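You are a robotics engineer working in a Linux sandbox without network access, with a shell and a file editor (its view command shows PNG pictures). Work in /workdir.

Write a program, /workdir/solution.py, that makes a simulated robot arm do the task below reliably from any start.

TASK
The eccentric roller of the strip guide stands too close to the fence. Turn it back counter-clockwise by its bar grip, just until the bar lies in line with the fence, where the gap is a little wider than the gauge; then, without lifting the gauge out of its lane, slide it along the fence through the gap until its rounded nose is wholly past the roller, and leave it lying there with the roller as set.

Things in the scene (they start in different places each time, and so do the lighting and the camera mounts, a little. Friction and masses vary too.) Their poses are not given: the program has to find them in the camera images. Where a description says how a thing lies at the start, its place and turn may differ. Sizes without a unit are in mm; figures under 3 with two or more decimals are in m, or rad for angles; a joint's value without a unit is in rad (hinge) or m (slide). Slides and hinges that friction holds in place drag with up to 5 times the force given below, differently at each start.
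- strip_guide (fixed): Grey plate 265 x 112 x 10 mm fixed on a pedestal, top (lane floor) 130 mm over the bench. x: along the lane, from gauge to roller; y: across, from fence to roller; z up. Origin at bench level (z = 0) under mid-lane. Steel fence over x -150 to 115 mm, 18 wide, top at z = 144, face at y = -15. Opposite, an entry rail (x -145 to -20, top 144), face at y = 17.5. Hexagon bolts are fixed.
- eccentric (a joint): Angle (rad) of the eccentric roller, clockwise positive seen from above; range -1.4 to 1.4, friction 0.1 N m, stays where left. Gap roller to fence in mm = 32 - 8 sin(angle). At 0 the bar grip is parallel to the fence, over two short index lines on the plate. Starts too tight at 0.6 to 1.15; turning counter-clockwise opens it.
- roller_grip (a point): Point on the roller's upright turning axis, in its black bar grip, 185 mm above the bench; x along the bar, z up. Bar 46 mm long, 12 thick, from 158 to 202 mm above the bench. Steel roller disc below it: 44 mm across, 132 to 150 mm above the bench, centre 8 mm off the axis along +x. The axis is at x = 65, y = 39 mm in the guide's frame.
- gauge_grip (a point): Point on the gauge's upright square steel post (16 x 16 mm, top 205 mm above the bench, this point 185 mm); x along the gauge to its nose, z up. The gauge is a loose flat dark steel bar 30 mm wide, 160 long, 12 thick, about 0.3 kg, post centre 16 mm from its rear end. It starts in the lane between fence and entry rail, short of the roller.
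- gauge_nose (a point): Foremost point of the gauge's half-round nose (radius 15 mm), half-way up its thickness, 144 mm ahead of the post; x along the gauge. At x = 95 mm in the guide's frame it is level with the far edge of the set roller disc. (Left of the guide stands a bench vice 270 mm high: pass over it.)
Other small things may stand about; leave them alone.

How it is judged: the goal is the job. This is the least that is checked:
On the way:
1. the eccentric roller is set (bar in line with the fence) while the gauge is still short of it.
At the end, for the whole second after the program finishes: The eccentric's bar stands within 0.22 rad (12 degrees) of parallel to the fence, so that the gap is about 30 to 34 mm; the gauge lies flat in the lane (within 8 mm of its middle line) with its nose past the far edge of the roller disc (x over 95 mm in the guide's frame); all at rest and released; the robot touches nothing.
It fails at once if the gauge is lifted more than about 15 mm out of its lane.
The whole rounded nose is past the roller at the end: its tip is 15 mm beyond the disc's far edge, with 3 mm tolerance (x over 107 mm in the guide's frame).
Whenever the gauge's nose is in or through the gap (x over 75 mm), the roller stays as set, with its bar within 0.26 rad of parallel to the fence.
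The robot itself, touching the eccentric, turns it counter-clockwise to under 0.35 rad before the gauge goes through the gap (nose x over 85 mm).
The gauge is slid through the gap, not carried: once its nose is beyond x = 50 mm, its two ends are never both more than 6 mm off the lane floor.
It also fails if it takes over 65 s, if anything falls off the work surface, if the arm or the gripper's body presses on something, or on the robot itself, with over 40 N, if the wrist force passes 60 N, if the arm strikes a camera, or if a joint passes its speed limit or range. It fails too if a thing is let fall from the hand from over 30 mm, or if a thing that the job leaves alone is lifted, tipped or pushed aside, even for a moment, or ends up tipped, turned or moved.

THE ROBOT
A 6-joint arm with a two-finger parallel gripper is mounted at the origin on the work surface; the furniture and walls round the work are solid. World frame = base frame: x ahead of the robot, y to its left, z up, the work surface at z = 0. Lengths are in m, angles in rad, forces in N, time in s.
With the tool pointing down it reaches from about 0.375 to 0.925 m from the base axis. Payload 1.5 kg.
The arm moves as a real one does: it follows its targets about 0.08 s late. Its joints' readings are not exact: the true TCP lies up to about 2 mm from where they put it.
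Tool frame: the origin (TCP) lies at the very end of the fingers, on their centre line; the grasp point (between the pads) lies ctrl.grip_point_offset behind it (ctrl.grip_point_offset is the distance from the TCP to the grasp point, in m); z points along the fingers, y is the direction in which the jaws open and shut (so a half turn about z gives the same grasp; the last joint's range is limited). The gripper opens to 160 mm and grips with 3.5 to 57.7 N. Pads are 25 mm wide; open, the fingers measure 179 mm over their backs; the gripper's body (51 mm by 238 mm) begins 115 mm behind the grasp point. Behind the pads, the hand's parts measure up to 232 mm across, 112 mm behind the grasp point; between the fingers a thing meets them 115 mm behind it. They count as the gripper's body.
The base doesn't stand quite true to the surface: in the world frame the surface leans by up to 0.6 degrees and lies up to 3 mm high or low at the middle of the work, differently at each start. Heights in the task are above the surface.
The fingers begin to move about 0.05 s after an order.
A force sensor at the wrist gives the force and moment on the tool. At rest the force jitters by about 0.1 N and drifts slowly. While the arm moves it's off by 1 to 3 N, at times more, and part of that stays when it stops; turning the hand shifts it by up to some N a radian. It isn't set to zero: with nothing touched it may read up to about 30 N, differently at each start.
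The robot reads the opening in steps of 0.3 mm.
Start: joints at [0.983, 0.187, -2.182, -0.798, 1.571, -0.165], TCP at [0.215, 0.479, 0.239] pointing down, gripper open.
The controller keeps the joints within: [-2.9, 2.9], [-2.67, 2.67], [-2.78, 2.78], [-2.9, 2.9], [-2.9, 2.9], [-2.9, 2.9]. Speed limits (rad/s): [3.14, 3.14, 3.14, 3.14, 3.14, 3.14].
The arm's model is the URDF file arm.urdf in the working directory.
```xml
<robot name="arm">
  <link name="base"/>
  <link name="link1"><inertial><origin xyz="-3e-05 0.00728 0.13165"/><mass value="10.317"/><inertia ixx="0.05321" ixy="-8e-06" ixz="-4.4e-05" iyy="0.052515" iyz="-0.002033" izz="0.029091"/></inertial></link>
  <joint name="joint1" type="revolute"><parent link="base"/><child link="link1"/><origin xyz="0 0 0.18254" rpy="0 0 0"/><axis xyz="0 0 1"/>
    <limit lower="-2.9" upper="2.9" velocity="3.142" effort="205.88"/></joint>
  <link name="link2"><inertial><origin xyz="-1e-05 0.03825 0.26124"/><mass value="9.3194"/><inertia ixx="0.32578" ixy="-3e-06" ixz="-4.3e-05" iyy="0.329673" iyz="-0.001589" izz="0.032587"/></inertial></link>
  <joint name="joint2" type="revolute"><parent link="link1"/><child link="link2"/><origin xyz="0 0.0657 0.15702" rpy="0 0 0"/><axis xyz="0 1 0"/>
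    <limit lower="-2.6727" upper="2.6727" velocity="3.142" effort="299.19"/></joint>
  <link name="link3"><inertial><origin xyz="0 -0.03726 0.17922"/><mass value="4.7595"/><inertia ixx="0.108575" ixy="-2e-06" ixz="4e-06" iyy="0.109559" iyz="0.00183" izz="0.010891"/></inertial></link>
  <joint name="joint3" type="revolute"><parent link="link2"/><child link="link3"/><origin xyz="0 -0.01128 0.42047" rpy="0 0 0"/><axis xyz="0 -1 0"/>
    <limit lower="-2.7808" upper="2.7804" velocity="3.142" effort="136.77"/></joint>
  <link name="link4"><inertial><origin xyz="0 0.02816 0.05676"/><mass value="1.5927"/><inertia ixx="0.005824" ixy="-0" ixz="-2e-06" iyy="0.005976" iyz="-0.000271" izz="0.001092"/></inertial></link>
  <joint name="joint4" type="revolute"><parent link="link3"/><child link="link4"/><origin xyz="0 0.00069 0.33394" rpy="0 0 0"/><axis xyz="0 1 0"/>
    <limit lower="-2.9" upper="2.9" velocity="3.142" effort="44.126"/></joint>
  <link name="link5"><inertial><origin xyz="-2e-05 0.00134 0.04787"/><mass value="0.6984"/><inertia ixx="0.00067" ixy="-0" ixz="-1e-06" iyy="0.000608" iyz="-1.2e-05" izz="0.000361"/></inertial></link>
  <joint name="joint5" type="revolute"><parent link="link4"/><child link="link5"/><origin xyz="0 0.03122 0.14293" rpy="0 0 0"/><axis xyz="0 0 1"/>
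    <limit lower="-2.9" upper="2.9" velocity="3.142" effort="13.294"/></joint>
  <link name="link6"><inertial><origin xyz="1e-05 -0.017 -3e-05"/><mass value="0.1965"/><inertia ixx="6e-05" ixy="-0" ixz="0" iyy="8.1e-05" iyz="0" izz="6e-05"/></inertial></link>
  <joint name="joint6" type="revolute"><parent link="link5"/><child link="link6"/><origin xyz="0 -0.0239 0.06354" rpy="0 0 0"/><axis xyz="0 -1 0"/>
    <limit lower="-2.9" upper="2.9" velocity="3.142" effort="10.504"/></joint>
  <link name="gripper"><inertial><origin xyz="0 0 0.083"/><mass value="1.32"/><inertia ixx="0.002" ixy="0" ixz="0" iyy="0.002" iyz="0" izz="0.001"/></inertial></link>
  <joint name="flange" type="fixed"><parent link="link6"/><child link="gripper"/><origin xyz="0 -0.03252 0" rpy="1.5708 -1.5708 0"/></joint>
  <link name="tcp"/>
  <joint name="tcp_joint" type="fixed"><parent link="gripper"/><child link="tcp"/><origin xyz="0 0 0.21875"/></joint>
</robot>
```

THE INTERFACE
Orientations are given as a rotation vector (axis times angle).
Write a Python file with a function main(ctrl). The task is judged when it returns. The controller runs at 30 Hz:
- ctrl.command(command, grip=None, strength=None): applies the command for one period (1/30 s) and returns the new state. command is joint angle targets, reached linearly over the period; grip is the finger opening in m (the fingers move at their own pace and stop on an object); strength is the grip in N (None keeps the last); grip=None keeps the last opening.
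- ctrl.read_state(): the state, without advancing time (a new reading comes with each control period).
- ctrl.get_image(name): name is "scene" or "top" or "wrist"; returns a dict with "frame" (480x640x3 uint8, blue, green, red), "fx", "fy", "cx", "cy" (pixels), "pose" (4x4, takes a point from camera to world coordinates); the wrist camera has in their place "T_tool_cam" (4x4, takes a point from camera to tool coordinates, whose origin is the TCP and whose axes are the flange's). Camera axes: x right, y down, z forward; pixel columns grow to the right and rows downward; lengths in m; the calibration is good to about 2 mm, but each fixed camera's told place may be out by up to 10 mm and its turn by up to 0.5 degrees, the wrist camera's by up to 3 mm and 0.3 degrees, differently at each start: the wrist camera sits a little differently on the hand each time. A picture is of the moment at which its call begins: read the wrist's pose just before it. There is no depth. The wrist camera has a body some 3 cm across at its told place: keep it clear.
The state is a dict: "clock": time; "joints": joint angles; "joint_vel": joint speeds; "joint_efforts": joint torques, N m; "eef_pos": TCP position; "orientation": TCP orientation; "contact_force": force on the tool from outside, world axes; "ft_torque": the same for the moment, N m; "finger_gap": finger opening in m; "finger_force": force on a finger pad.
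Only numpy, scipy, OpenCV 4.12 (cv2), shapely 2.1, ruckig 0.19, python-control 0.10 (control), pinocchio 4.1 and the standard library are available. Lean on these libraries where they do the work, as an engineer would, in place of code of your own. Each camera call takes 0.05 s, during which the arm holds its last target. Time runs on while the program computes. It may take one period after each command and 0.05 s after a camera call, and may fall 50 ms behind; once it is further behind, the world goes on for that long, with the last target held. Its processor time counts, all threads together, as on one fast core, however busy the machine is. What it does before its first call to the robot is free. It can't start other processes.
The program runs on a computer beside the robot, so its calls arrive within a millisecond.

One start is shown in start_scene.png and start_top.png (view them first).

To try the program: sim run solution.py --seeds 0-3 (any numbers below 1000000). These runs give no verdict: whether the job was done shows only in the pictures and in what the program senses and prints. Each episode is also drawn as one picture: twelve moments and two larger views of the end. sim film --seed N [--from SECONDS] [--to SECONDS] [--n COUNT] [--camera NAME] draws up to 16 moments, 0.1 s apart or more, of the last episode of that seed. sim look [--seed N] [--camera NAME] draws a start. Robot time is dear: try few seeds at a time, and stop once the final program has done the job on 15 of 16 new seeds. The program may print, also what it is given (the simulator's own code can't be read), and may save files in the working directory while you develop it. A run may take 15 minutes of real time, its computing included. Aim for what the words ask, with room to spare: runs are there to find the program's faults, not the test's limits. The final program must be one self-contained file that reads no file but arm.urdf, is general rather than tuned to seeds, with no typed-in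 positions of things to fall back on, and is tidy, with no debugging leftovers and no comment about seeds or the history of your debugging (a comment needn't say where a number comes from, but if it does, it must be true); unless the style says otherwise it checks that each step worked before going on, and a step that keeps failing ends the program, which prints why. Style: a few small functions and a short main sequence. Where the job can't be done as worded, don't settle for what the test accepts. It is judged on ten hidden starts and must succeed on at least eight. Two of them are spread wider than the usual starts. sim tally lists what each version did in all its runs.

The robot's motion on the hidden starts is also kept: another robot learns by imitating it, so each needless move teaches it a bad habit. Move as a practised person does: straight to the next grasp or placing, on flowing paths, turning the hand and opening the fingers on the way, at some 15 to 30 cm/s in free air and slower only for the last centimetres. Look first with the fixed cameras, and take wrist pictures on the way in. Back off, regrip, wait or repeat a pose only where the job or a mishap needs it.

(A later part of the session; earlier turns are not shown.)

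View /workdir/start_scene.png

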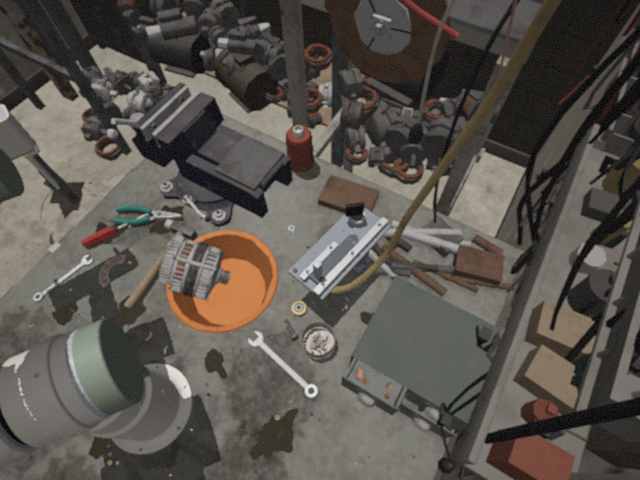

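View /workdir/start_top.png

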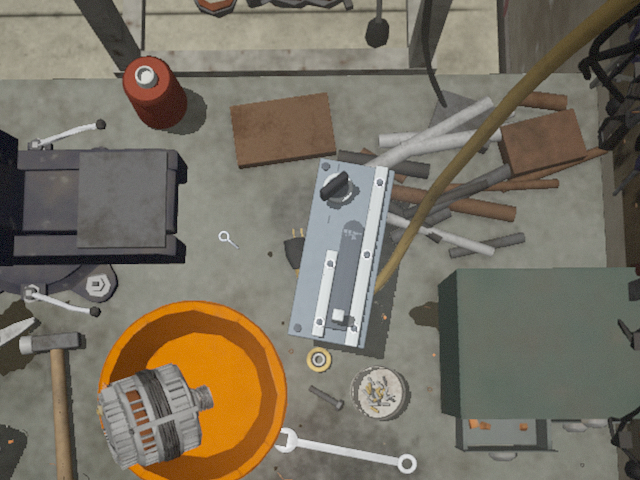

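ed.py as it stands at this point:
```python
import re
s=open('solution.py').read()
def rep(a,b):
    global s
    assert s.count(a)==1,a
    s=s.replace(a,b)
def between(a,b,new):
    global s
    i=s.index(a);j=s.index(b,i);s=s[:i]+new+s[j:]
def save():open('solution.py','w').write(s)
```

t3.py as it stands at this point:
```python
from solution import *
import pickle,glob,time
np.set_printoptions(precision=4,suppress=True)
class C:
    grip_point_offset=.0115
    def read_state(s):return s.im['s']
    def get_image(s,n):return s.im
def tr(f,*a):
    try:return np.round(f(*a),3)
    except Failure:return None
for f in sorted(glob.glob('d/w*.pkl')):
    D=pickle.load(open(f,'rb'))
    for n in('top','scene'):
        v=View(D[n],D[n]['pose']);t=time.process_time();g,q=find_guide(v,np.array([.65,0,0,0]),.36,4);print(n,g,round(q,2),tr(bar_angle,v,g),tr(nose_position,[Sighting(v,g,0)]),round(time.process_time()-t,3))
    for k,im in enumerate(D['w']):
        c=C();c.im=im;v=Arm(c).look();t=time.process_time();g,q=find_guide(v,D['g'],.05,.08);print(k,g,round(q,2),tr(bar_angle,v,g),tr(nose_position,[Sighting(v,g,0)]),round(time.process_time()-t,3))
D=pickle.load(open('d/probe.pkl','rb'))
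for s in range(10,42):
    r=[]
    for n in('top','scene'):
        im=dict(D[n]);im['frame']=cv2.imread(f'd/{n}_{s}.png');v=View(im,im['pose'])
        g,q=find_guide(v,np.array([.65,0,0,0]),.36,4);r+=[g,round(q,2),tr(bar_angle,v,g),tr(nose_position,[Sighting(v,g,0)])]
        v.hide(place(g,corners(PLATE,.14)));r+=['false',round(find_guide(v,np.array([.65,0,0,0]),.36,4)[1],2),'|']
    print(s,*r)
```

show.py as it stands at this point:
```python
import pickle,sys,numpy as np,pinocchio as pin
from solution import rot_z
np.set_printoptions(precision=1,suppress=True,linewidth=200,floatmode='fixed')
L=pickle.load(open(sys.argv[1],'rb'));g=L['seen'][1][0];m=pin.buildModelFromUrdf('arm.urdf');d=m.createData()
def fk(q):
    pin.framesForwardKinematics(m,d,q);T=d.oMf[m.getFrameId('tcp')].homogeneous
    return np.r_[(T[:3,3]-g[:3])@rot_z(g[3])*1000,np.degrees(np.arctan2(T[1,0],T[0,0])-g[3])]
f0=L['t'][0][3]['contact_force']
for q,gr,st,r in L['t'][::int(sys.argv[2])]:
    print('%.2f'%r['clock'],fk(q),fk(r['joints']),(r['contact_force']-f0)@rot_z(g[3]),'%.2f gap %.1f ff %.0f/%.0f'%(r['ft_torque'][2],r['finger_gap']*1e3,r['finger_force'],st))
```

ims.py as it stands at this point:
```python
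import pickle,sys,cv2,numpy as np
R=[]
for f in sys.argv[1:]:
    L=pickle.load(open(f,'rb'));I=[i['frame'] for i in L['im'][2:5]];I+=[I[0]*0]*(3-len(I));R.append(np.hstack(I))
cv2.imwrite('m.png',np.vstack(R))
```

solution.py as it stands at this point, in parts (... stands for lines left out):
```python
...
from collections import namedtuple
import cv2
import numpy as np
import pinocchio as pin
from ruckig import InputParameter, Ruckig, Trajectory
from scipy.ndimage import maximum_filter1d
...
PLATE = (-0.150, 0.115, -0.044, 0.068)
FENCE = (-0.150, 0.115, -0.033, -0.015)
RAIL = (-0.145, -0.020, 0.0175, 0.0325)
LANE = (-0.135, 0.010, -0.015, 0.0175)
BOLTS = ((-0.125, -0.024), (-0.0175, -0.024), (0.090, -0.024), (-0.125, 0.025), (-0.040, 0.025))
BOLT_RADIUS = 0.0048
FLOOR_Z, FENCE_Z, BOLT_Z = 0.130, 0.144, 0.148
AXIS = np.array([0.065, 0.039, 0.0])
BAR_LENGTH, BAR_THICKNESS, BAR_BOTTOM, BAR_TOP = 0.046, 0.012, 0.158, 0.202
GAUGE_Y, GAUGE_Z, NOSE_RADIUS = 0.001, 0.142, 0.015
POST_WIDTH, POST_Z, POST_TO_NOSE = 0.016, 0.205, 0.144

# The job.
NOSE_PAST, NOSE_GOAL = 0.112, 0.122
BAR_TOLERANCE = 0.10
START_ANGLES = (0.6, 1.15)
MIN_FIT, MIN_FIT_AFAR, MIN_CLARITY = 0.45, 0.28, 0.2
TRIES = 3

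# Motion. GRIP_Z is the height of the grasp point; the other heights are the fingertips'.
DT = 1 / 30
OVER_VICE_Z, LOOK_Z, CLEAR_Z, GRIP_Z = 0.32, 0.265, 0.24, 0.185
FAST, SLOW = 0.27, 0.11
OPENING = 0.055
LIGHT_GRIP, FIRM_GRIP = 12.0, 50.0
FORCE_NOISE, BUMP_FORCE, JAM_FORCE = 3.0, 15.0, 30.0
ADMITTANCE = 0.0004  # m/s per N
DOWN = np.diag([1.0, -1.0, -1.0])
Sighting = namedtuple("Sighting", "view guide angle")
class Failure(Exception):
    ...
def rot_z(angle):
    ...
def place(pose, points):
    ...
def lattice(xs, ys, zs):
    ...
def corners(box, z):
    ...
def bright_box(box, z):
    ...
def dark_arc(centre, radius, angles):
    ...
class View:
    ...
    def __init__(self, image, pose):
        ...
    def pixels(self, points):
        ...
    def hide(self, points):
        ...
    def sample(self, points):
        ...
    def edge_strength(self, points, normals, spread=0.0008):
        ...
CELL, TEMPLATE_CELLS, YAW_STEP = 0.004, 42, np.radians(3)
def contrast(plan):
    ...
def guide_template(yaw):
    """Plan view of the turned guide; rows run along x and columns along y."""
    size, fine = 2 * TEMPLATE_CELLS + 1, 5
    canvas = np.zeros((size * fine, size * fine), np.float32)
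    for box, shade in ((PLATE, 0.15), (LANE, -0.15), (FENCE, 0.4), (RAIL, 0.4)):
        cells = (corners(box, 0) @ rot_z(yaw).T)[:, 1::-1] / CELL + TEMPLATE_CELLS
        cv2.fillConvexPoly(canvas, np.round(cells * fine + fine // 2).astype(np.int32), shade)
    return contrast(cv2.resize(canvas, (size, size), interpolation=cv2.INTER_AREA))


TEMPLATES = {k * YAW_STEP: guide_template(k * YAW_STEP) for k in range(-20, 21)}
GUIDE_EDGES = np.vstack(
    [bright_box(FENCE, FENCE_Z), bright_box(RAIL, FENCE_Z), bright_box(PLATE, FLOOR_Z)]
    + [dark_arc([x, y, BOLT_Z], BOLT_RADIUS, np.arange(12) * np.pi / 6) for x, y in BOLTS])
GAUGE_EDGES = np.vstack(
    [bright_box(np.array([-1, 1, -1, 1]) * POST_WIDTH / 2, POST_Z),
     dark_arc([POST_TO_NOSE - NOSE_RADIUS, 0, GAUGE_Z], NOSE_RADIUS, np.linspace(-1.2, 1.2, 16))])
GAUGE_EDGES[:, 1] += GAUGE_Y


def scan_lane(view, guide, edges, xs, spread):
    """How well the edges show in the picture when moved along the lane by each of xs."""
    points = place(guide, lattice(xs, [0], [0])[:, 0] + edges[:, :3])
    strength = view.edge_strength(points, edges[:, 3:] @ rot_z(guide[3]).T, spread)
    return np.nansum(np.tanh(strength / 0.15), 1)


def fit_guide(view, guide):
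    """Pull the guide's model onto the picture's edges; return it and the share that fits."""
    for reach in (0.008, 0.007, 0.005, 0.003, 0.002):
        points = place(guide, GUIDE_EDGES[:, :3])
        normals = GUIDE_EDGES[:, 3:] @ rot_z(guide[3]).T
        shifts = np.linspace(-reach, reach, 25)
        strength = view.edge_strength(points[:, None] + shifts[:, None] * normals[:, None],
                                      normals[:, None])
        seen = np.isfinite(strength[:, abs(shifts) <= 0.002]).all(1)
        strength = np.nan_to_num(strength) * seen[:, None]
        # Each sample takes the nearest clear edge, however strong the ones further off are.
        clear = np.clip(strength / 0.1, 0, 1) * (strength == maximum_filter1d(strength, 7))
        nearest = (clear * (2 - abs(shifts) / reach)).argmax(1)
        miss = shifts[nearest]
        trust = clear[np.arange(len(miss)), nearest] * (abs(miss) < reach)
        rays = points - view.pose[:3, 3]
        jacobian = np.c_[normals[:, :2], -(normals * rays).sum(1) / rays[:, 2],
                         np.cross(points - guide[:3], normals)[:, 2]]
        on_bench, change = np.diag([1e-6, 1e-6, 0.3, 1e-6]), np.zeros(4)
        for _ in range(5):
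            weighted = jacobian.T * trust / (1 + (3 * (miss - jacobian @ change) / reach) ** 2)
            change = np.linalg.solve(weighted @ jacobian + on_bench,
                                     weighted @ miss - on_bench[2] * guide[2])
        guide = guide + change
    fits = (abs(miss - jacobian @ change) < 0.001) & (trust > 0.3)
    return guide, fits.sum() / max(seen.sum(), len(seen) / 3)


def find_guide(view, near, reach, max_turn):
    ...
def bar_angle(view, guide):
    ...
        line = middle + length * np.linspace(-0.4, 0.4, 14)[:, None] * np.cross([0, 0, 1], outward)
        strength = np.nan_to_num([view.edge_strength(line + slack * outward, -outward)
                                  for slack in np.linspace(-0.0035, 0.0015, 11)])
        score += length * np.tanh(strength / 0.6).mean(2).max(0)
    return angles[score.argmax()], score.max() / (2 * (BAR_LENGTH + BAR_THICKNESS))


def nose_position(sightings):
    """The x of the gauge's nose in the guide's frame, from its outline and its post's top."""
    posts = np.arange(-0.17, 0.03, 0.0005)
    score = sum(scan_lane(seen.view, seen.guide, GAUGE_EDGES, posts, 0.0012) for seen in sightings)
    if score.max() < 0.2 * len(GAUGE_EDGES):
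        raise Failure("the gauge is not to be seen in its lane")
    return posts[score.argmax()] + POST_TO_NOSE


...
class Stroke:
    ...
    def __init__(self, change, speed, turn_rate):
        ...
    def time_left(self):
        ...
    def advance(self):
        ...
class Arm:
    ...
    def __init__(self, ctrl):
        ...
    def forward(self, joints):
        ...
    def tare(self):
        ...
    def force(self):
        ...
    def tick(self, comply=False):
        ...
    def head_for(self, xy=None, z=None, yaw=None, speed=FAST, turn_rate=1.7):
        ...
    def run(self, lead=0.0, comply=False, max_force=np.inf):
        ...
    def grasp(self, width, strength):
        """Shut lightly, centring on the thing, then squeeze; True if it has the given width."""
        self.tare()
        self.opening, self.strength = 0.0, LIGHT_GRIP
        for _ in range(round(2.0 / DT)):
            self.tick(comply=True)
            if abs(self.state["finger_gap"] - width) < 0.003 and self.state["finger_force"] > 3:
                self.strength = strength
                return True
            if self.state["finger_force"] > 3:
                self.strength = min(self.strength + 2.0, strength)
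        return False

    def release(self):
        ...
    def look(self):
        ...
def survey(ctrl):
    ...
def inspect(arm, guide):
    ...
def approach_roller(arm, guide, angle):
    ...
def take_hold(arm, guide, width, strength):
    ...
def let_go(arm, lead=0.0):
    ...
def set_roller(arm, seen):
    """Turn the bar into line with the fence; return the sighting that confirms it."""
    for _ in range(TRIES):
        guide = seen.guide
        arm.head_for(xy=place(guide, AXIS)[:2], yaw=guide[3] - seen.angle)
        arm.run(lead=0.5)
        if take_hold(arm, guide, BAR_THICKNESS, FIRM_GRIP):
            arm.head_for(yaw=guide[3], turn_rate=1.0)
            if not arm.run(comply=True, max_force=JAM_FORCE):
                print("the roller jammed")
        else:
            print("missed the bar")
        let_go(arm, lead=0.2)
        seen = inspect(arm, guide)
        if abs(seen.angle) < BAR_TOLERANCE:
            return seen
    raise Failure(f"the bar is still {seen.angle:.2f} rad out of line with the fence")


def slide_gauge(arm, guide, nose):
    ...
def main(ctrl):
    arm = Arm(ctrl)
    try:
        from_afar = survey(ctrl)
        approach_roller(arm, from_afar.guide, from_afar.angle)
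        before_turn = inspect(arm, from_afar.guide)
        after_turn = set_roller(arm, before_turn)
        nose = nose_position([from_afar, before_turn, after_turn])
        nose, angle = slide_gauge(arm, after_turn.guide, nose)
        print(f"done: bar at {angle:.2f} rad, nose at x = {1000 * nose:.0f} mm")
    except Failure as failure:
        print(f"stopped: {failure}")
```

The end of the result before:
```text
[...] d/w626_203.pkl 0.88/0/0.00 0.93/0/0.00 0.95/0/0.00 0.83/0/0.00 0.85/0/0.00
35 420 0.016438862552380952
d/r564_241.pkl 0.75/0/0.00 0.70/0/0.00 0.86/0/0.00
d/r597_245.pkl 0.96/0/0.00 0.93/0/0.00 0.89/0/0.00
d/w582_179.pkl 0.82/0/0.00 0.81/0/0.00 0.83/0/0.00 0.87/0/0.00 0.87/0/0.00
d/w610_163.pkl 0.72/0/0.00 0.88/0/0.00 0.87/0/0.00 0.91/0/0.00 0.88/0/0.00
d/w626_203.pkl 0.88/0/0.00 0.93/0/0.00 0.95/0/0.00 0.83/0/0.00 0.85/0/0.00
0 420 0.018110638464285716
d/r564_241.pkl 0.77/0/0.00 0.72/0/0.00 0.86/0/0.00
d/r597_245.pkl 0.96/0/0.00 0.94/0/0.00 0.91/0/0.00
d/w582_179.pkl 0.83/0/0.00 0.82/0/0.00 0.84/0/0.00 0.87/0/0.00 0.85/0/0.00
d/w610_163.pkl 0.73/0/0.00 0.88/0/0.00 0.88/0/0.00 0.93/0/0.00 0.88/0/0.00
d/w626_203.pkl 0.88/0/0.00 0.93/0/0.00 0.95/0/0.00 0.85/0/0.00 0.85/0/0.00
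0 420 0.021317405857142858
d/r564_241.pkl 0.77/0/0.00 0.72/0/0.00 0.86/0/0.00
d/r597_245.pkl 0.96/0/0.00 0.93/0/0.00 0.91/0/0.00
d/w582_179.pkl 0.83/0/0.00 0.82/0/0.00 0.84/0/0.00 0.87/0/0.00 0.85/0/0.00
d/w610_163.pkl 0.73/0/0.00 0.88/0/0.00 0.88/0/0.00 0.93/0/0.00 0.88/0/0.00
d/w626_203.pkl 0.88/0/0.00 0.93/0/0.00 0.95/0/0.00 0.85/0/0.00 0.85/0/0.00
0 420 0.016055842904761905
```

```bash
cd /workdir; python3 - <<'E'
from ed import *
rep('def nose_position(sightings):','def nose_position(sightings, furthest=0.17):')
rep('np.arange(-0.17, 0.03, 0.0005)','np.arange(PLATE[0] - POST_WIDTH, furthest - POST_TO_NOSE, 0.0005)')
rep('''        after_turn = set_roller(arm, before_turn)
        nose = nose_position([from_afar, before_turn, after_turn])
        nose, angle = slide_gauge(arm, after_turn.guide, nose)
''','''        nose = nose_position([from_afar, close_up], furthest=AXIS[0])
        guide = set_roller(arm, close_up)
        nose, angle = slide_gauge(arm, guide, nose)
''')
rep('before_turn = ','close_up = ')
rep('''            return seen
''','''            return seen.guide
''')
rep("return the sighting that confirms it","return the guide's pose as last seen")
rep('0.45, 0.28, 0.2','0.55, 0.35, 0.2')
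save()
E
OMP_NUM_THREADS=1 python3 t3.py | cut -c1-170; cat solution.py wrap.py > dev.py; sim run dev.py --seeds 16,37,31,25
```

```text
top [ 0.5855 -0.1812  0.     -0.2067] 0.83 [1.    0.792] 0.028 0.142
scene [ 0.5813 -0.1737  0.0036 -0.1998] 0.63 [1.    0.254] 0.028 0.131
0 [ 0.5826 -0.1728  0.0016 -0.211 ] 0.76 [1.   0.81] 0.029 0.041
1 [ 0.5836 -0.172   0.0014 -0.2094] 0.82 [1.    0.782] 0.029 0.042
2 [ 0.584  -0.1714  0.0015 -0.2091] 0.81 [0.98  0.774] 0.03 0.038
3 [ 0.584  -0.1715  0.001  -0.2098] 0.83 [1.    0.801] 0.031 0.035
4 [ 0.5839 -0.1727  0.0016 -0.2112] 0.85 [0.98  0.848] 0.03 0.042
5 [ 0.5839 -0.1741  0.0014 -0.21  ] 0.84 [0.9   0.098] 0.029 0.033
top [ 0.6116 -0.1623 -0.0046 -0.2365] 0.86 [1.14  0.804] 0.019 0.138
scene [ 0.6111 -0.1664  0.0001 -0.2353] 0.59 [1.12 0.32] 0.018 0.132
0 [ 0.6214 -0.1611 -0.0061 -0.242 ] 0.6 [1.14  0.734] 0.019 0.044
1 [ 0.6227 -0.1608 -0.0049 -0.2538] 0.72 [1.12  0.699] 0.02 0.044
2 [ 0.6224 -0.1585 -0.0066 -0.2472] 0.88 [1.12  0.745] 0.02 0.043
3 [ 0.6224 -0.1584 -0.0067 -0.2471] 0.86 [1.12  0.789] 0.02 0.049
4 [ 0.6221 -0.1609 -0.0061 -0.2473] 0.91 [1.12 0.83] 0.02 0.041
5 [ 0.622  -0.1619 -0.0071 -0.2468] 0.88 [0.14  0.041] 0.018 0.04
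top [ 0.6277 -0.2035  0.003  -0.012 ] 0.72 [0.46  0.163] 0.023 0.153
scene [ 0.6305 -0.201   0.0051 -0.0207] 0.43 [1.1   0.335] 0.023 0.139
0 [ 0.6292 -0.1925 -0.002  -0.0257] 0.84 [0.98  0.695] 0.025 0.032
1 [ 0.63   -0.1919 -0.0017 -0.023 ] 0.88 [0.98  0.575] 0.025 0.037
2 [ 0.6303 -0.1917 -0.0017 -0.0224] 0.93 [0.98  0.545] 0.026 0.032
3 [ 0.6299 -0.1919 -0.0019 -0.0223] 0.95 [0.98  0.632] 0.026 0.034
4 [ 0.6299 -0.1923 -0.0008 -0.0224] 0.85 [0.98  0.665] 0.026 0.039
5 [ 0.6306 -0.1933 -0.0008 -0.0241] 0.85 [0.48  0.063] None 0.04
10 [ 0.6026 -0.0812 -0.0048 -0.1719] 0.46 [1.    0.238] 0.026 false 0.21 | [ 0.6349 -0.0852 -0.0023 -0.1813] 0.61 [0.88  0.231] 0.027 false 0.26 |
11 [ 0.5831 -0.1672 -0.0048 -0.2667] 0.72 [1.14  0.822] 0.021 false 0.28 | [ 0.6487 -0.1704 -0.0028 -0.2638] 0.49 [1.16  0.318] 0.02 false 0.25 |
12 [ 0.6154 -0.1524 -0.0039 -0.2132] 0.43 [1.38  0.284] 0.023 false 0.24 | [ 0.672  -0.142   0.0067 -0.1831] 0.59 [1.1   0.253] 0.021 false 0.3 |
13 [ 0.6006 -0.2067 -0.0069 -0.1347] 0.88 [1.12  0.625] 0.017 false 0.22 | [ 0.6353 -0.1764  0.0071 -0.1285] 0.49 [1.1   0.303] 0.016 false 0.3 |
14 [ 0.541  -0.2496 -0.0037  0.1479] 0.78 [0.88  0.748] 0.031 false 0.24 | [ 0.5767 -0.2458 -0.0048  0.1493] 0.69 [0.9   0.197] 0.028 false 0.27 |
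15 [ 0.5067 -0.1356 -0.0063 -0.2461] 0.83 [0.86  0.633] 0.028 false 0.24 | [ 0.5434 -0.1124 -0.0008 -0.207 ] 0.62 [0.96  0.381] 0.027 false 0.32 |
16 [ 0.5876 -0.2423 -0.0048 -0.1069] 0.49 [0.66  0.504] 0.029 false 0.32 | [ 0.6333 -0.2247 -0.0048 -0.1292] 0.59 [0.64 0.34] 0.027 false 0.27 |
17 [ 0.5872 -0.2179 -0.0045 -0.0854] 0.87 [1.02 0.59] 0.02 false 0.26 | [ 0.6127 -0.2107 -0.0018 -0.0925] 0.64 [1.1   0.317] 0.02 false 0.29 |
18 [ 0.5217 -0.1534 -0.0037 -0.2228] 0.52 [1.04  0.413] 0.037 false 0.24 | [ 0.5551 -0.1508 -0.007  -0.2246] 0.6 [0.86  0.253] 0.035 false 0.27 |
19 [ 0.5575 -0.1768 -0.004  -0.22  ] 0.5 [0.98  0.308] 0.022 false 0.22 | [ 0.5968 -0.1862 -0.0049 -0.2843] 0.55 [0.9   0.294] 0.023 false 0.25 |
20 [ 0.6101 -0.1786 -0.0033 -0.0106] 0.64 [0.24  0.073] 0.024 false 0.22 | [ 0.6388 -0.1767 -0.0016  0.0188] 0.41 [1.06  0.348] 0.024 false 0.27 |
21 [ 0.5257 -0.1766 -0.0067 -0.2523] 0.52 [1.2   0.339] 0.03 false 0.23 | [ 0.5857 -0.1928 -0.0068 -0.2494] 0.53 [1.18  0.331] -0.007 false 0.28 |
22 [ 0.5897 -0.1826 -0.0044  0.0164] 0.52 [0.84  0.323] 0.024 false 0.25 | [ 0.6417 -0.1661 -0.0034  0.0682] 0.63 [0.84  0.154] 0.023 false 0.26 |
23 [ 0.5724 -0.1585 -0.0047 -0.2421] 0.58 [0.74 0.27] 0.028 false 0.27 | [ 0.6187 -0.1678 -0.0008 -0.2572] 0.6 [0.96  0.253] 0.029 false 0.25 |
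24 [ 0.6149 -0.225  -0.0083 -0.0426] 0.84 [1.02  0.807] 0.027 false 0.28 | [ 0.6283 -0.1914 -0.0027  0.0267] 0.63 [1.08  0.376] 0.027 false 0.29 |
25 [ 0.609  -0.1491 -0.0054 -0.1207] 0.57 [0.68  0.577] 0.023 false 0.24 | [ 0.6291 -0.1749 -0.0039 -0.126 ] 0.55 [0.6   0.228] 0.085 false 0.28 |
26 [ 0.583  -0.1557 -0.0048  0.0558] 0.58 [0.9  0.43] 0.033 false 0.23 | [ 0.6319 -0.1392  0.002   0.1243] 0.76 [1.    0.351] 0.031 false 0.28 |
27 [ 0.5127 -0.2274 -0.0051 -0.1397] 0.52 [0.9  0.35] 0.035 false 0.24 | [ 0.5424 -0.2333  0.0016 -0.0984] 0.73 [0.8   0.301] 0.033 false 0.29 |
28 [ 0.5352 -0.1548 -0.0068 -0.2325] 0.78 [0.9  0.79] 0.018 false 0.23 | [ 0.5682 -0.1557 -0.0048 -0.1703] 0.53 [0.92  0.183] 0.015 false 0.26 |
29 [ 0.5045 -0.1233 -0.0053 -0.1499] 0.6 [0.62  0.851] 0.019 false 0.28 | [ 0.5501 -0.1041 -0.0053 -0.0955] 0.59 [0.7   0.341] 0.017 false 0.28 |
30 [ 0.5163 -0.2163 -0.0037 -0.0176] 0.56 [0.82  0.488] 0.032 false 0.37 | [ 0.5501 -0.1788 -0.0052  0.0417] 0.65 [1.    0.296] 0.031 false 0.31 |
31 [ 0.6263 -0.082  -0.0052 -0.0587] 0.6 [1.32  0.332] 0.024 false 0.27 | [ 0.6655 -0.0856 -0.0041 -0.0747] 0.56 [1.18  0.184] 0.029 false 0.3 |
32 [ 0.5004 -0.1426 -0.007  -0.1177] 0.56 [1.08  0.897] 0.03 false 0.25 | [ 0.5297 -0.1295  0.0016 -0.0946] 0.68 [1.1   0.421] 0.029 false 0.32 |
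33 [ 0.5922 -0.158  -0.0044 -0.1481] 0.54 [0.72 0.77] -0.002 false 0.24 | [ 0.6566 -0.1262 -0.0024 -0.0915] 0.68 [0.76  0.153] 0.027 false 0.26 |
34 [ 0.5914 -0.1328 -0.009   0.0509] 0.88 [0.9   0.575] 0.025 false 0.23 | [ 0.6096 -0.1406 -0.0052 -0.0113] 0.65 [0.98  0.235] 0.025 false 0.27 |
35 [ 0.5957 -0.2145 -0.007   0.153 ] 0.66 [1.06  0.525] 0.017 false 0.31 | [ 0.6618 -0.182   0.0045  0.2311] 0.51 [1.3   0.295] 0.017 false 0.28 |
36 [ 0.4962 -0.1739 -0.0059 -0.0803] 0.65 [0.74  0.664] 0.032 false 0.23 | [ 0.5627 -0.1385  0.0039 -0.076 ] 0.66 [0.8   0.348] 0.028 false 0.28 |
37 [ 0.5911 -0.1513 -0.0038  0.0359] 0.53 [0.84  0.049] 0.022 false 0.24 | [ 0.6471 -0.1601 -0.003  -0.0065] 0.46 [-0.12   0.103] 0.16 false 0.22 |
38 [ 0.4537 -0.2069 -0.005   0.0134] 0.85 [0.86  0.598] 0.036 false 0.21 | [ 0.5207 -0.1952 -0.0024  0.0591] 0.72 [0.94  0.414] 0.032 false 0.33 |
39 [ 0.5431 -0.1102 -0.006  -0.1179] 0.61 [1.12  0.826] 0.027 false 0.23 | [ 0.5924 -0.097  -0.0035 -0.1401] 0.66 [1.14  0.261] 0.025 false 0.29 |
40 [ 0.5071 -0.1443 -0.0051 -0.2715] 0.75 [0.94  0.657] 0.031 false 0.23 | [ 0.5594 -0.1312  0.0073 -0.2551] 0.57 [0.94 0.32] 0.028 false 0.3 |
41 [ 0.5147 -0.1406 -0.006   0.1012] 0.6 [0.8   0.551] 0.035 false 0.23 | [ 0.5814 -0.1192 -0.006   0.1244] 0.55 [0.88  0.203] 0.032 false 0.26 |
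seed 16: ran (12.6 s, 0.18 s of it while the program computed)
  peaks (forces smoothed over 0.04 s; joint_speed as a share of its limit): {'wrist_N': 6.33, 'joint_speed': 0.61}
  printed:
    done: bar at 0.00 rad, nose at x = 121 mm
    [0.5974, -0.2456, 0.0006, -0.0951] fit 0.90 bar [0.64 0.82] nose 0.027
    [0.6024, -0.2343, -0.001, -0.1042] fit 0.95 bar [0.64 0.54] nose 0.0285
    [0.6012, -0.235, -0.0015, -0.1061] fit 0.81 bar [0.   0.65] nose None
    [0.6025, -0.2379, 0.0004, -0.1047] fit 0.85 bar [0.   0.63] nose 0.1205
    d/r597_245.pkl
seed 37: ran (12.56 s, 0.07 s of it while the program computed)
  peaks (forces smoothed over 0.04 s; joint_speed as a share of its limit): {'wrist_N': 5.31, 'joint_speed': 0.61}
  printed:
    done: bar at 0.00 rad, nose at x = 134 mm
    [0.6305, -0.1408, -0.0011, 0.0687] fit 0.74 bar [0.64 0.07] nose 0.021
    [0.6246, -0.1409, -0.0062, 0.0549] fit 0.78 bar [0.7 0.8] nose 0.0245
    [0.6239, -0.1414, -0.0068, 0.0631] fit 0.67 bar [0.02 0.88] nose None
    [0.6233, -0.1418, -0.0068, 0.0559] fit 0.85 bar [0.   0.85] nose 0.1335
    d/r630_140.pkl
seed 31: ran (12.66 s, 0.07 s of it while the program computed)
  peaks (forces smoothed over 0.04 s; joint_speed as a share of its limit): {'wrist_N': 15.26, 'joint_speed': 0.59}
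  printed:
    done: bar at 0.02 rad, nose at x = 127 mm
    [0.6518, -0.0859, 0.0043, -0.0396] fit 0.88 bar [1.16 0.74] nose 0.028
    [0.6386, -0.0888, -0.0018, -0.0493] fit 0.91 bar [1.16 0.7 ] nose 0.029
    [0.642, -0.0888, -0.0019, -0.048] fit 0.88 bar [0.  0.8] nose None
    [0.644, -0.0855, -0.0011, -0.0532] fit 0.81 bar [0.02 0.85] nose 0.1265
    d/r651_85.pkl
seed 25: ran (12.5 s, 0.05 s of it while the program computed)
  peaks (forces smoothed over 0.04 s; joint_speed as a share of its limit): {'wrist_N': 12.97, 'joint_speed': 0.6}
  printed:
    done: bar at 0.00 rad, nose at x = 124 mm
    [0.6222, -0.161, -0.0065, -0.0797] fit 0.83 bar [0.68 0.6 ] nose 0.0155
    [0.6328, -0.155, -0.0038, -0.0919] fit 0.96 bar [0.66 0.79] nose 0.017
    [0.6307, -0.1545, -0.0049, -0.0898] fit 0.84 bar [0.   0.83] nose None
    [0.6279, -0.1577, -0.0035, -0.0892] fit 0.89 bar [0.   0.84] nose 0.1235
    d/r622_161.pkl
seed 16 drawn, picture: /workdir/pics/film_10_16.png
seed 25 drawn, picture: /workdir/pics/film_10_25.png
seed 31 drawn, picture: /workdir/pics/film_10_31.png
seed 37 drawn, picture: /workdir/pics/film_10_37.png
4 run
```

```bash
cd /workdir; python3 show.py d/r651_85.pkl 2 | awk '($1>4.5&&$1<6.8)||($1>9&&$1<10.7)'; echo; python3 show.py d/r630_140.pkl 3 | awk '($1>8.8&&$1<10.7)';  python3 ims.py d/r630_140.pkl d/r651_85.pkl d/r622_161.pkl
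```

View /workdir/m.png

```text
4.53 [ 65.0  39.0 173.5 -66.5] [ 65.2  39.0 173.2 -66.5] [ 0.3 -1.3  0.7] 0.20 gap 50.5 ff 0/12
4.59 [ 65.0  39.0 173.5 -66.5] [ 65.0  39.0 173.3 -66.5] [-0.5 -1.4 -0.3] 0.19 gap 39.6 ff 0/12
4.66 [ 65.0  39.0 173.5 -66.5] [ 65.1  39.0 173.4 -66.5] [-0.3 -1.7 -0.3] 0.21 gap 26.3 ff 0/12
4.72 [ 65.0  39.0 173.5 -66.5] [ 66.1  39.8 174.1 -66.4] [ 17.4  -1.3 -13.2] 0.35 gap 13.0 ff 8/12
4.79 [ 65.3  39.0 173.3 -66.4] [ 66.5  40.0 174.1 -66.3] [ 9.7 -1.1 -5.6] 0.52 gap 11.9 ff 49/50
4.86 [ 65.5  39.0 173.2 -65.8] [ 66.5  40.0 174.1 -66.2] [ 9.2 -0.3 -9.2] 0.44 gap 11.9 ff 49/50
4.92 [ 65.7  39.0 173.1 -64.2] [ 66.6  40.0 174.1 -65.9] [ 5.9  0.2 -5.7] -0.00 gap 11.9 ff 50/50
4.99 [ 65.8  39.0 173.1 -61.4] [ 66.6  40.0 174.1 -64.5] [ 4.3  1.1 -5.2] -0.30 gap 11.9 ff 50/50
5.06 [ 65.8  39.0 173.1 -57.9] [ 66.7  40.0 174.1 -61.9] [ 4.6  0.6 -5.6] -0.30 gap 11.9 ff 50/50
5.12 [ 65.9  39.0 173.0 -54.0] [ 66.8  40.0 174.1 -58.6] [ 4.7  0.7 -5.5] -0.30 gap 11.9 ff 50/50
5.19 [ 65.9  39.0 173.0 -50.2] [ 66.9  40.1 174.1 -54.9] [ 5.1  0.0 -6.0] -0.30 gap 11.9 ff 50/50
5.26 [ 66.0  39.0 173.0 -46.4] [ 66.9  40.1 174.1 -51.1] [ 4.2  0.3 -5.4] -0.29 gap 11.9 ff 50/50
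5.33 [ 66.1  39.1 172.9 -42.6] [ 67.0  40.2 174.1 -47.2] [ 4.7  0.9 -5.2] -0.30 gap 11.9 ff 50/50
5.39 [ 66.1  39.1 172.9 -38.8] [ 67.1  40.3 174.1 -43.4] [ 4.6  1.3 -4.7] -0.29 gap 11.9 ff 50/50
5.46 [ 66.2  39.1 172.9 -35.0] [ 67.2  40.4 174.1 -39.6] [ 4.7  1.5 -4.7] -0.29 gap 11.9 ff 50/50
5.53 [ 66.2  39.1 172.9 -31.1] [ 67.2  40.4 174.1 -35.8] [ 5.3  2.0 -5.1] -0.30 gap 11.9 ff 50/50
5.59 [ 66.3  39.1 172.9 -27.3] [ 67.3  40.5 174.1 -32.0] [ 4.2  2.1 -4.3] -0.30 gap 11.9 ff 50/50
5.66 [ 66.4  39.1 172.9 -23.5] [ 67.4  40.6 174.1 -28.1] [ 4.3  2.9 -4.6] -0.31 gap 11.9 ff 50/50
5.72 [ 66.4  39.1 172.9 -19.7] [ 67.4  40.7 174.1 -24.3] [ 4.4  2.4 -4.1] -0.32 gap 11.9 ff 50/50
5.79 [ 66.5  39.2 172.9 -15.9] [ 67.5  40.8 174.1 -20.5] [ 4.4  3.2 -3.7] -0.33 gap 11.9 ff 50/50
5.86 [ 66.5  39.2 172.9 -12.0] [ 67.5  40.9 174.1 -16.7] [ 3.6  3.0 -4.4] -0.32 gap 11.9 ff 50/50
5.92 [ 66.5  39.3 172.9  -8.2] [ 67.5  41.0 174.1 -12.9] [ 2.7  3.8 -4.3] -0.34 gap 11.9 ff 50/50
5.99 [ 66.6  39.3 172.9  -4.7] [ 67.6  41.0 174.1  -9.1] [ 3.3  3.5 -4.2] -0.35 gap 11.9 ff 50/50
6.06 [ 66.6  39.4 172.9  -2.1] [ 67.6  41.1 174.1  -5.6] [ 4.0  3.9 -4.0] -0.35 gap 11.9 ff 50/50
6.12 [ 66.6  39.4 172.9  -0.6] [ 67.6  41.2 174.1  -2.9] [ 3.3  4.5 -4.0] -0.34 gap 11.9 ff 50/50
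6.19 [ 66.6  39.5 172.9  -0.1] [ 67.6  41.3 174.1  -1.3] [ 2.9  4.1 -3.7] -0.35 gap 11.9 ff 50/50
6.26 [ 66.7  39.6 172.9  -0.0] [ 67.6  41.3 174.1  -0.6] [ 3.0  4.3 -3.7] -0.35 gap 11.9 ff 50/50
6.33 [ 66.7  39.6 172.9  -0.0] [ 67.5  41.1 174.0  -0.1] [ 2.7  1.5 -1.8] 0.26 gap 12.6 ff 2/50
6.39 [ 66.7  39.6 172.9  -0.0] [ 67.1  38.3 174.2  -0.1] [ 0.1 -1.0 -0.1] 0.14 gap 21.5 ff 0/50
6.46 [ 66.7  39.6 172.9  -0.0] [ 67.0  38.5 173.9  -0.1] [ 0.2 -0.9 -0.4] 0.14 gap 33.8 ff 0/50
6.53 [ 66.7  39.6 173.9  -0.0] [ 66.8  39.2 173.7  -0.0] [ 0.4 -0.0 -0.3] 0.15 gap 47.1 ff 0/50
6.59 [ 66.7  39.6 177.5  -0.0] [ 66.4  38.5 173.5  -0.1] [ 0.4 -1.3 -0.4] 0.13 gap 52.9 ff 0/50
6.66 [ 66.7  39.6 184.6  -0.0] [ 65.1  39.1 174.3  -0.1] [-0.1 -0.8 -2.1] 0.15 gap 54.6 ff 0/50
6.72 [ 66.7  39.6 195.0  -0.0] [ 64.3  39.4 179.7  -0.0] [-0.1 -0.6 -2.5] 0.14 gap 54.9 ff 0/50
6.79 [ 66.7  39.6 207.2  -0.0] [ 65.0  39.1 190.7  -0.1] [ 0.0 -1.3 -1.7] 0.14 gap 54.9 ff 0/50
9.04 [-112.1    1.0  173.5   90.1] [-111.8    1.5  173.8   90.1] [-0.7 -0.1 -0.5] -0.15 gap 54.2 ff 0/12
9.11 [-112.1    1.0  173.5   90.1] [-111.0    1.2  174.6   90.1] [ 0.1 -0.2  0.4] -0.15 gap 45.4 ff 0/12
9.18 [-112.1    1.0  173.5   90.1] [-111.4    1.1  174.3   90.1] [-0.4  0.0 -0.6] -0.15 gap 33.1 ff 0/12
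9.24 [-112.1    1.0  173.5   90.1] [-111.5    0.8  174.3   90.1] [-0.3 -1.0 -2.0] -0.15 gap 19.8 ff 0/12
9.31 [-112.0    1.0  173.5   90.1] [-111.3    1.0  174.3   90.1] [ 0.8 -0.5 -1.2] -0.12 gap 16.0 ff 12/12
9.38 [-111.1    1.0  173.5   90.1] [-111.5    1.0  174.3   90.1] [-0.7  0.4  0.2] -0.15 gap 16.0 ff 12/12
9.44 [-107.5    1.0  173.5   90.1] [-111.2    0.9  174.3   90.1] [-2.8  0.6  2.5] -0.13 gap 16.0 ff 12/12
9.51 [-101.2    1.0  173.5   90.1] [-108.5    0.4  174.3   90.0] [-3.4  0.4  3.9] -0.14 gap 16.0 ff 12/12
9.57 [-94.0   1.0 173.6  90.1] [-102.4    0.3  174.3   90.0] [-3.3  1.1  3.9] -0.18 gap 16.0 ff 12/12
9.64 [-86.6   1.0 173.6  90.1] [-94.4   0.4 174.4  90.0] [-2.4  1.7  4.2] -0.20 gap 16.0 ff 12/12
9.71 [-79.3   1.0 173.7  90.1] [-86.5   0.5 174.5  90.0] [-2.9  2.0  4.6] -0.20 gap 16.0 ff 12/12
9.78 [-72.0   1.0 173.8  90.1] [-79.0   0.6 174.5  90.0] [-2.6  1.5  5.7] -0.21 gap 16.0 ff 12/12
9.84 [-64.6   1.0 173.9  90.1] [-71.6   0.7 174.6  90.0] [-2.5  1.6  6.3] -0.20 gap 16.0 ff 12/12
9.91 [-57.3   1.0 174.0  90.1] [-64.3   0.8 174.6  90.0] [-2.6  1.9  6.2] -0.21 gap 16.0 ff 12/12
9.97 [-50.0   1.0 174.1  90.1] [-57.0   0.8 174.7  90.0] [-2.9  1.7  6.2] -0.20 gap 16.0 ff 12/12
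10.04 [-42.6   1.0 174.3  90.1] [-49.7   0.9 174.8  90.0] [-2.9  2.7  6.8] -0.22 gap 16.0 ff 12/12
10.11 [-35.3   1.1 174.4  90.1] [-42.4   1.0 174.8  90.0] [-3.7  2.4  7.0] -0.22 gap 16.0 ff 12/12
10.18 [-28.1   1.1 174.5  90.1] [-35.1   1.1 174.9  90.0] [-3.4  2.6  7.2] -0.21 gap 16.0 ff 12/12
10.24 [-22.2   1.1 174.7  90.1] [-27.8   1.2 174.9  90.0] [-3.1  3.1  6.4] -0.21 gap 16.0 ff 12/12
10.31 [-19.2   1.1 174.8  90.1] [-21.5   1.2 175.0  90.0] [-2.0  2.7  6.1] -0.20 gap 16.0 ff 12/12
10.38 [-18.6   1.1 174.9  90.1] [-17.7   1.3 175.0  90.0] [-1.9  2.4  6.0] -0.21 gap 16.0 ff 12/12
10.44 [-18.6   1.1 175.0  90.1] [-16.8   1.3 175.0  90.0] [-2.5  2.3  6.4] -0.21 gap 16.0 ff 12/12
10.51 [-18.6   1.1 175.0  90.1] [-17.8   0.6 174.1  90.0] [0.3 0.1 0.1] -0.15 gap 20.5 ff 0/12
10.57 [-18.6   1.1 175.0  90.1] [-18.9   0.7 173.1  90.0] [-0.4 -0.2 -1.0] -0.16 gap 31.7 ff 0/12
10.64 [-18.6   1.1 175.3  90.1] [-18.6   0.9 173.6  90.1] [ 0.1  0.3 -0.2] -0.14 gap 44.7 ff 0/12

8.81 [-122.3   -0.5  172.9   90.5] [-122.0   -0.3  173.1   90.5] [ 0.1 -0.3 -0.6] 0.23 gap 54.9 ff 0/12
8.91 [-122.3   -0.5  172.9   90.5] [-121.2   -0.7  174.0   90.5] [-0.1 -0.7  0.3] 0.23 gap 45.4 ff 0/12
9.01 [-122.3   -0.5  172.9   90.5] [-121.5   -0.7  173.8   90.5] [-0.1 -0.6  0.1] 0.24 gap 26.3 ff 0/12
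9.11 [-122.2   -0.5  172.9   90.5] [-121.7   -0.7  173.7   90.5] [ 0.6 -0.3 -0.2] 0.21 gap 16.0 ff 12/12
9.21 [-119.9   -0.5  172.9   90.5] [-121.7   -0.8  173.7   90.5] [-0.9  0.2  2.1] 0.23 gap 16.0 ff 12/12
9.31 [-111.4   -0.5  172.9   90.5] [-119.0   -1.5  173.7   90.4] [-3.0 -0.8  4.3] 0.24 gap 16.0 ff 12/12
9.41 [-100.5   -0.4  173.0   90.5] [-109.1   -1.6  173.7   90.4] [-1.8 -0.3  3.6] 0.22 gap 16.0 ff 12/12
9.51 [-89.5  -0.3 173.1  90.5] [-97.1  -1.4 173.6  90.4] [-1.5  0.3  4.8] 0.24 gap 16.0 ff 12/12
9.61 [-78.5  -0.2 173.2  90.5] [-85.9  -1.3 173.6  90.5] [-1.6 -1.0  4.7] 0.23 gap 16.0 ff 12/12
9.71 [-67.5  -0.1 173.3  90.5] [-75.0  -1.1 173.5  90.5] [-1.5 -0.1  5.1] 0.24 gap 16.0 ff 12/12
9.81 [-56.5   0.0 173.4  90.5] [-64.1  -1.0 173.5  90.5] [-2.1 -0.7  4.7] 0.23 gap 16.0 ff 12/12
9.91 [-45.5   0.1 173.5  90.5] [-53.2  -0.8 173.4  90.5] [-1.1 -0.7  4.0] 0.23 gap 16.0 ff 12/12
10.01 [-34.5   0.2 173.6  90.5] [-42.2  -0.7 173.4  90.5] [-1.6 -0.7  4.3] 0.23 gap 16.0 ff 12/12
10.11 [-25.6   0.3 173.7  90.5] [-31.4  -0.6 173.3  90.5] [-0.5 -0.2  4.2] 0.23 gap 16.0 ff 12/12
10.21 [-22.8   0.3 173.7  90.5] [-23.6  -0.4 173.3  90.5] [ 0.1 -0.5  4.2] 0.23 gap 16.0 ff 12/12
10.31 [-22.8   0.3 173.8  90.5] [-22.3  -0.1 173.3  90.5] [ 0.5 -1.1  3.1] 0.21 gap 16.0 ff 12/12
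10.41 [-22.8   0.3 173.8  90.5] [-23.7   0.9 171.9  90.5] [-0.2 -0.1 -0.8] 0.24 gap 25.6 ff 0/12
10.51 [-22.8   0.3 174.1  90.5] [-23.7   0.8 172.3  90.5] [ 0.3 -0.7 -0.0] 0.23 gap 44.7 ff 0/12
10.61 [-22.8   0.3 178.4  90.5] [-24.0   0.9 173.0  90.5] [ 0.1 -0.7 -0.8] 0.23 gap 53.9 ff 0/12
```

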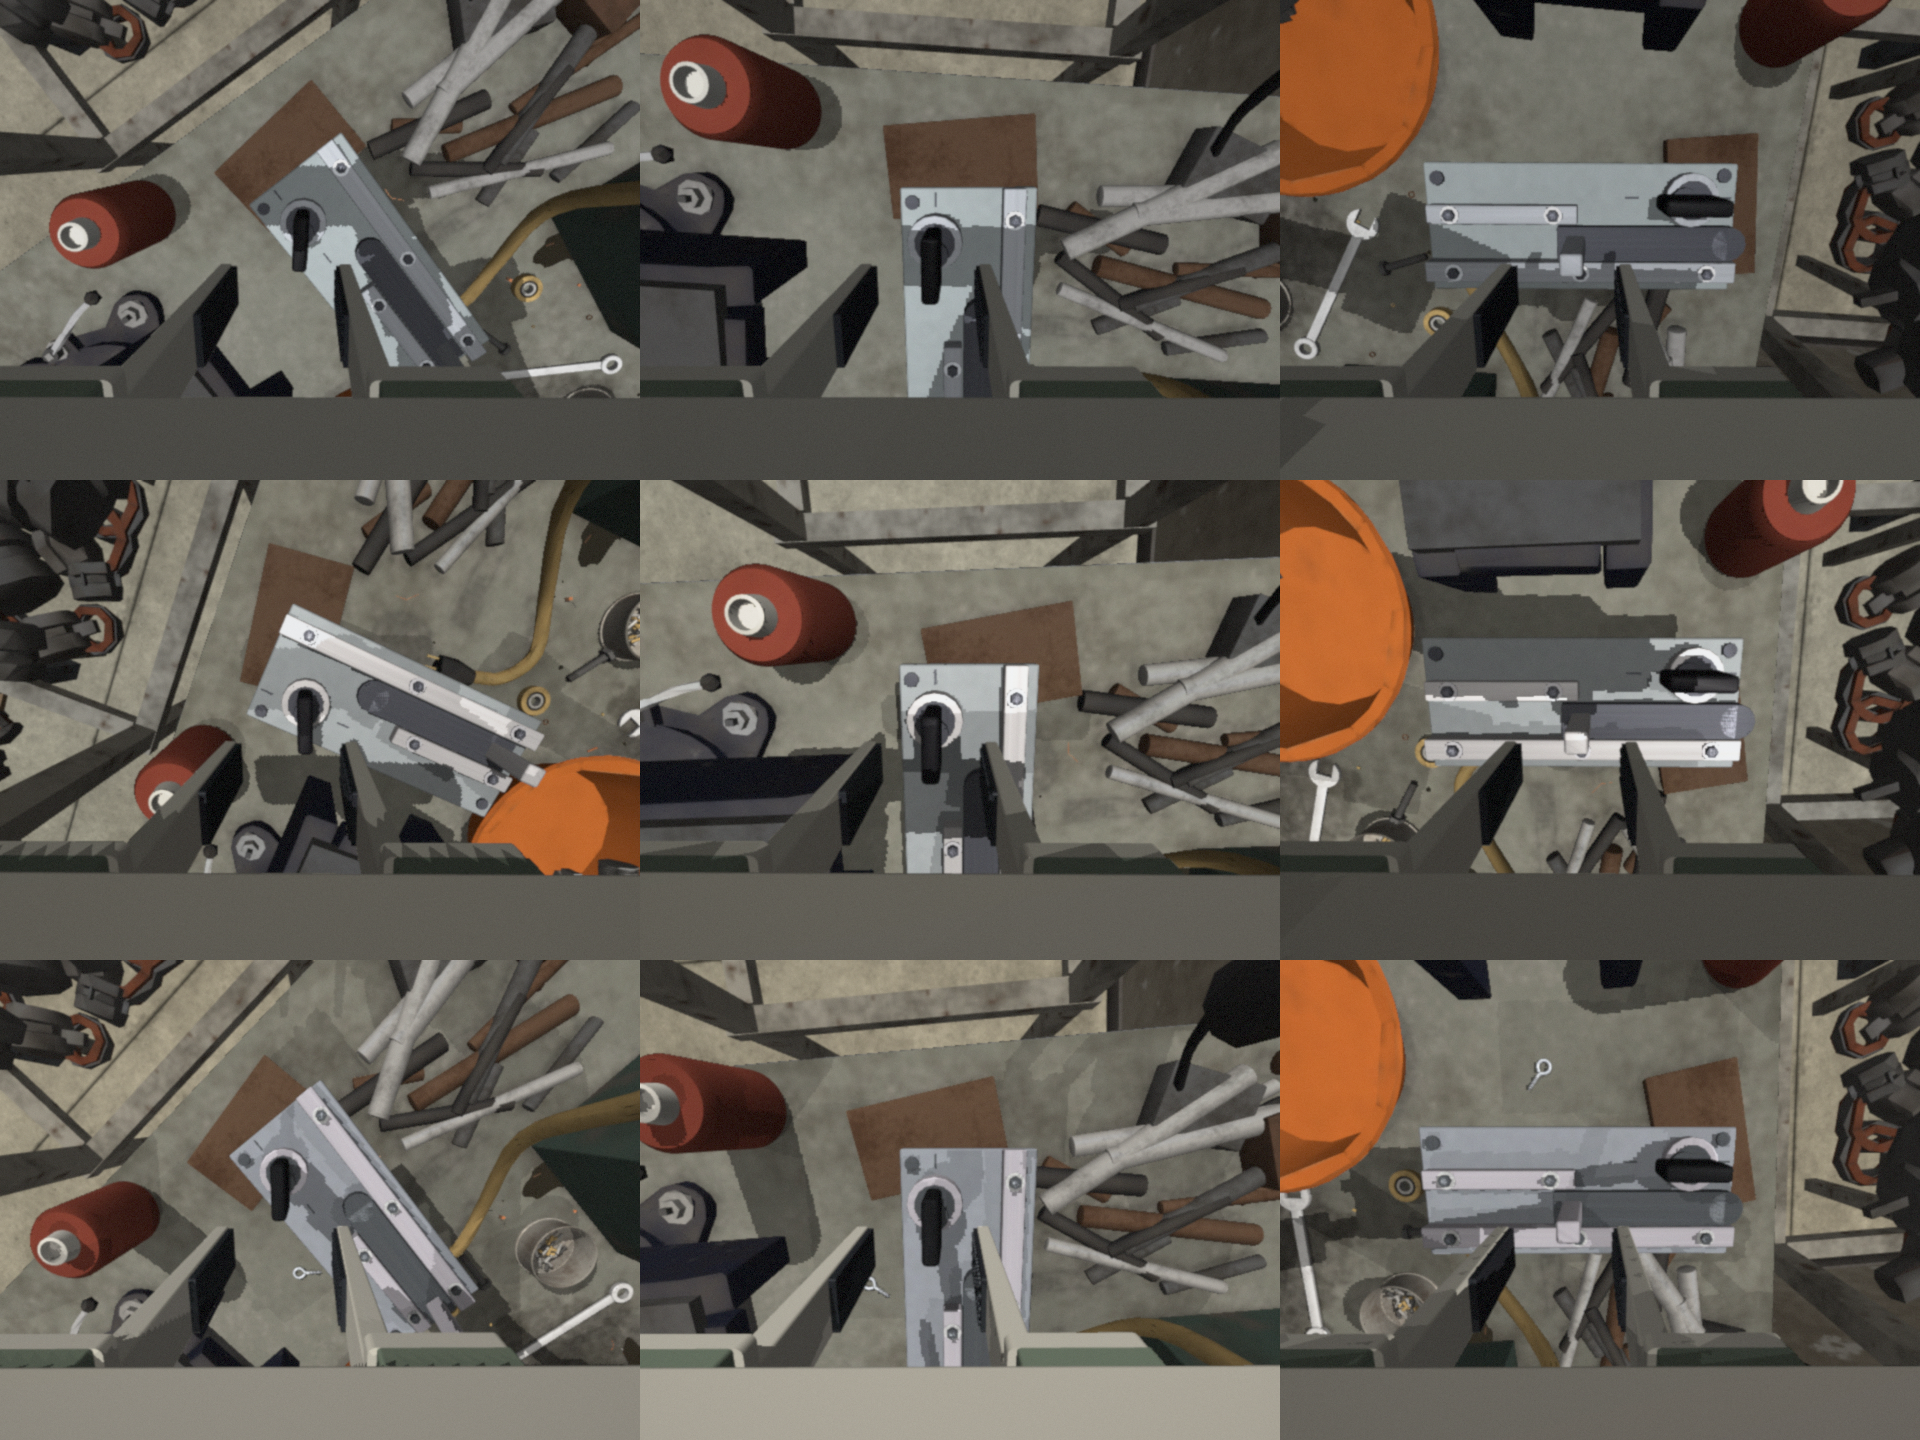

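```bash
cd /workdir; python3 - <<'E'
from ed import *
between('GAUGE_EDGES = ','def fit_guide','''# The gauge's edges across the lane, with the post's centre at x = 0.
POST_EDGES = np.array([[side * POST_WIDTH / 2, GAUGE_Y + y, POST_Z, side, 0, 0]
                       for side in (-1, 1) for y in np.linspace(-0.005, 0.005, 6)])
REAR_EDGES = np.array([[-POST_TO_REAR, GAUGE_Y + y, GAUGE_Z, 1, 0, 0]
                       for y in np.linspace(-0.011, 0.011, 10)])
NOSE_EDGES = dark_arc([POST_TO_NOSE - NOSE_RADIUS, GAUGE_Y, GAUGE_Z], NOSE_RADIUS,
                      np.linspace(-1.1, 1.1, 16))
GAUGE_EDGES = np.vstack([POST_EDGES, REAR_EDGES, NOSE_EDGES])


def scan_lane(view, guide, edges, xs, spread):
    """How well the edges show in the picture when moved along the lane by each of xs."""
    points = lattice(xs, [0], [0])[:, 0] + edges[:, :3]
    strength = view.edge_strength(place(guide, points), edges[:, 3:] @ rot_z(guide[3]).T, spread)
    # Beyond the plate's end the background may be lighter or darker.
    strength = np.where(points[..., 0] > PLATE[1], abs(strength), strength)
    return np.nansum(np.tanh(strength / 0.15), 1)


''')
rep('POST_TO_NOSE = 0.016, 0.205, 0.144','POST_TO_NOSE, POST_TO_REAR = 0.016, 0.205, 0.144, 0.016')
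rep('''        self.opening, self.strength = 0.0, LIGHT_GRIP
        for _ in range(round(2.0 / DT)):
''','''        self.strength = LIGHT_GRIP
        for _ in range(round(2.0 / DT)):
            self.opening = max(self.opening - np.clip((self.opening - width) / 3, 0.002, 0.006), 0)
''')
rep('''        guide = set_roller(arm, close_up)
''','''        guide = (close_up.guide + set_roller(arm, close_up).guide) / 2
''')
rep('return seen.guide\n','return seen\n')
rep("return the guide's pose as last seen","return the sighting that confirms it")
rep('''        guide = (close_up.guide + set_roller(arm, close_up).guide) / 2
        nose, angle = slide_gauge(arm, guide, nose)
''','''        as_set = set_roller(arm, close_up)
        nose, angle = slide_gauge(arm, (close_up.guide + as_set.guide) / 2, nose)
''')
save()
E
cat > t7.py <<'E'
from solution import *
import pickle,glob,sys
class C:
    grip_point_offset=.0115
    def read_state(s):return s.im['s']
    def get_image(s,n):return s.im
def V(im):
    if 'pose' in im:return View(im,im['pose'])
    c=C();c.im=im;return Arm(c).look()
def rd(S,far):
    xs=np.arange(-.166,far-.144,.0005);s=sum(scan_lane(v,g,GAUGE_EDGES,xs,.0012) for v,g in S);k=s.argmax();o=np.where(abs(xs-xs[k])>.005,s,-9)
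    return '%.1f (%.0f; next %.0f at %.0f)'%(xs[k]*1e3+144,s[k],o.max(),xs[o.argmax()]*1e3+144)
for f in sorted(glob.glob('d/r*.pkl')):
    L=pickle.load(open(f,'rb'));G=[s[0] for s in L['seen']];I=L['im']
    t=V(I[0]);t=(t,find_guide(t,G[0],.04,.08)[0])
    print(f,'start',rd([t,(V(I[2]),G[1])],.065),'wrist only',rd([(V(I[2]),G[1])],.065),'end',rd([(V(I[-1]),G[-1])],.17))
L=pickle.load(open('d/r651_85.pkl','rb'));A=0;b=0
for im,u in((L['im'][2],(162,322)),(L['im'][3],(105,133)),(L['im'][4],(546,8))):
    v=V(im);d=v.pose[:3,:3]@np.r_[(u-v.centre)/v.focal,1];d/=np.linalg.norm(d);M=np.eye(3)-np.outer(d,d);A=A+M;b=b+M@v.pose[:3,3]
print('bottle top',np.linalg.solve(A,b))
E
python3 t7.py
```

```text
d/r564_241.pkl start 31.0 (53; next 11 at 2) wrist only 32.0 (19; next 9 at 54) end 122.0 (31; next 13 at 141)
d/r597_245.pkl start 27.5 (38; next 10 at -5) wrist only 28.5 (16; next 6 at -11) end 120.0 (22; next 8 at -20)
d/r622_161.pkl start 15.5 (40; next 5 at -4) wrist only 17.0 (16; next 3 at 37) end 121.5 (22; next 11 at 166)
d/r630_140.pkl start 21.5 (37; next 17 at -5) wrist only 23.0 (16; next 6 at 3) end 122.5 (24; next 12 at 162)
d/r651_85.pkl start 28.5 (43; next 11 at -9) wrist only 29.0 (29; next 8 at 6) end 123.5 (19; next 12 at 163)
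bottle top [0.80126102 0.07331909 0.15978045]
```

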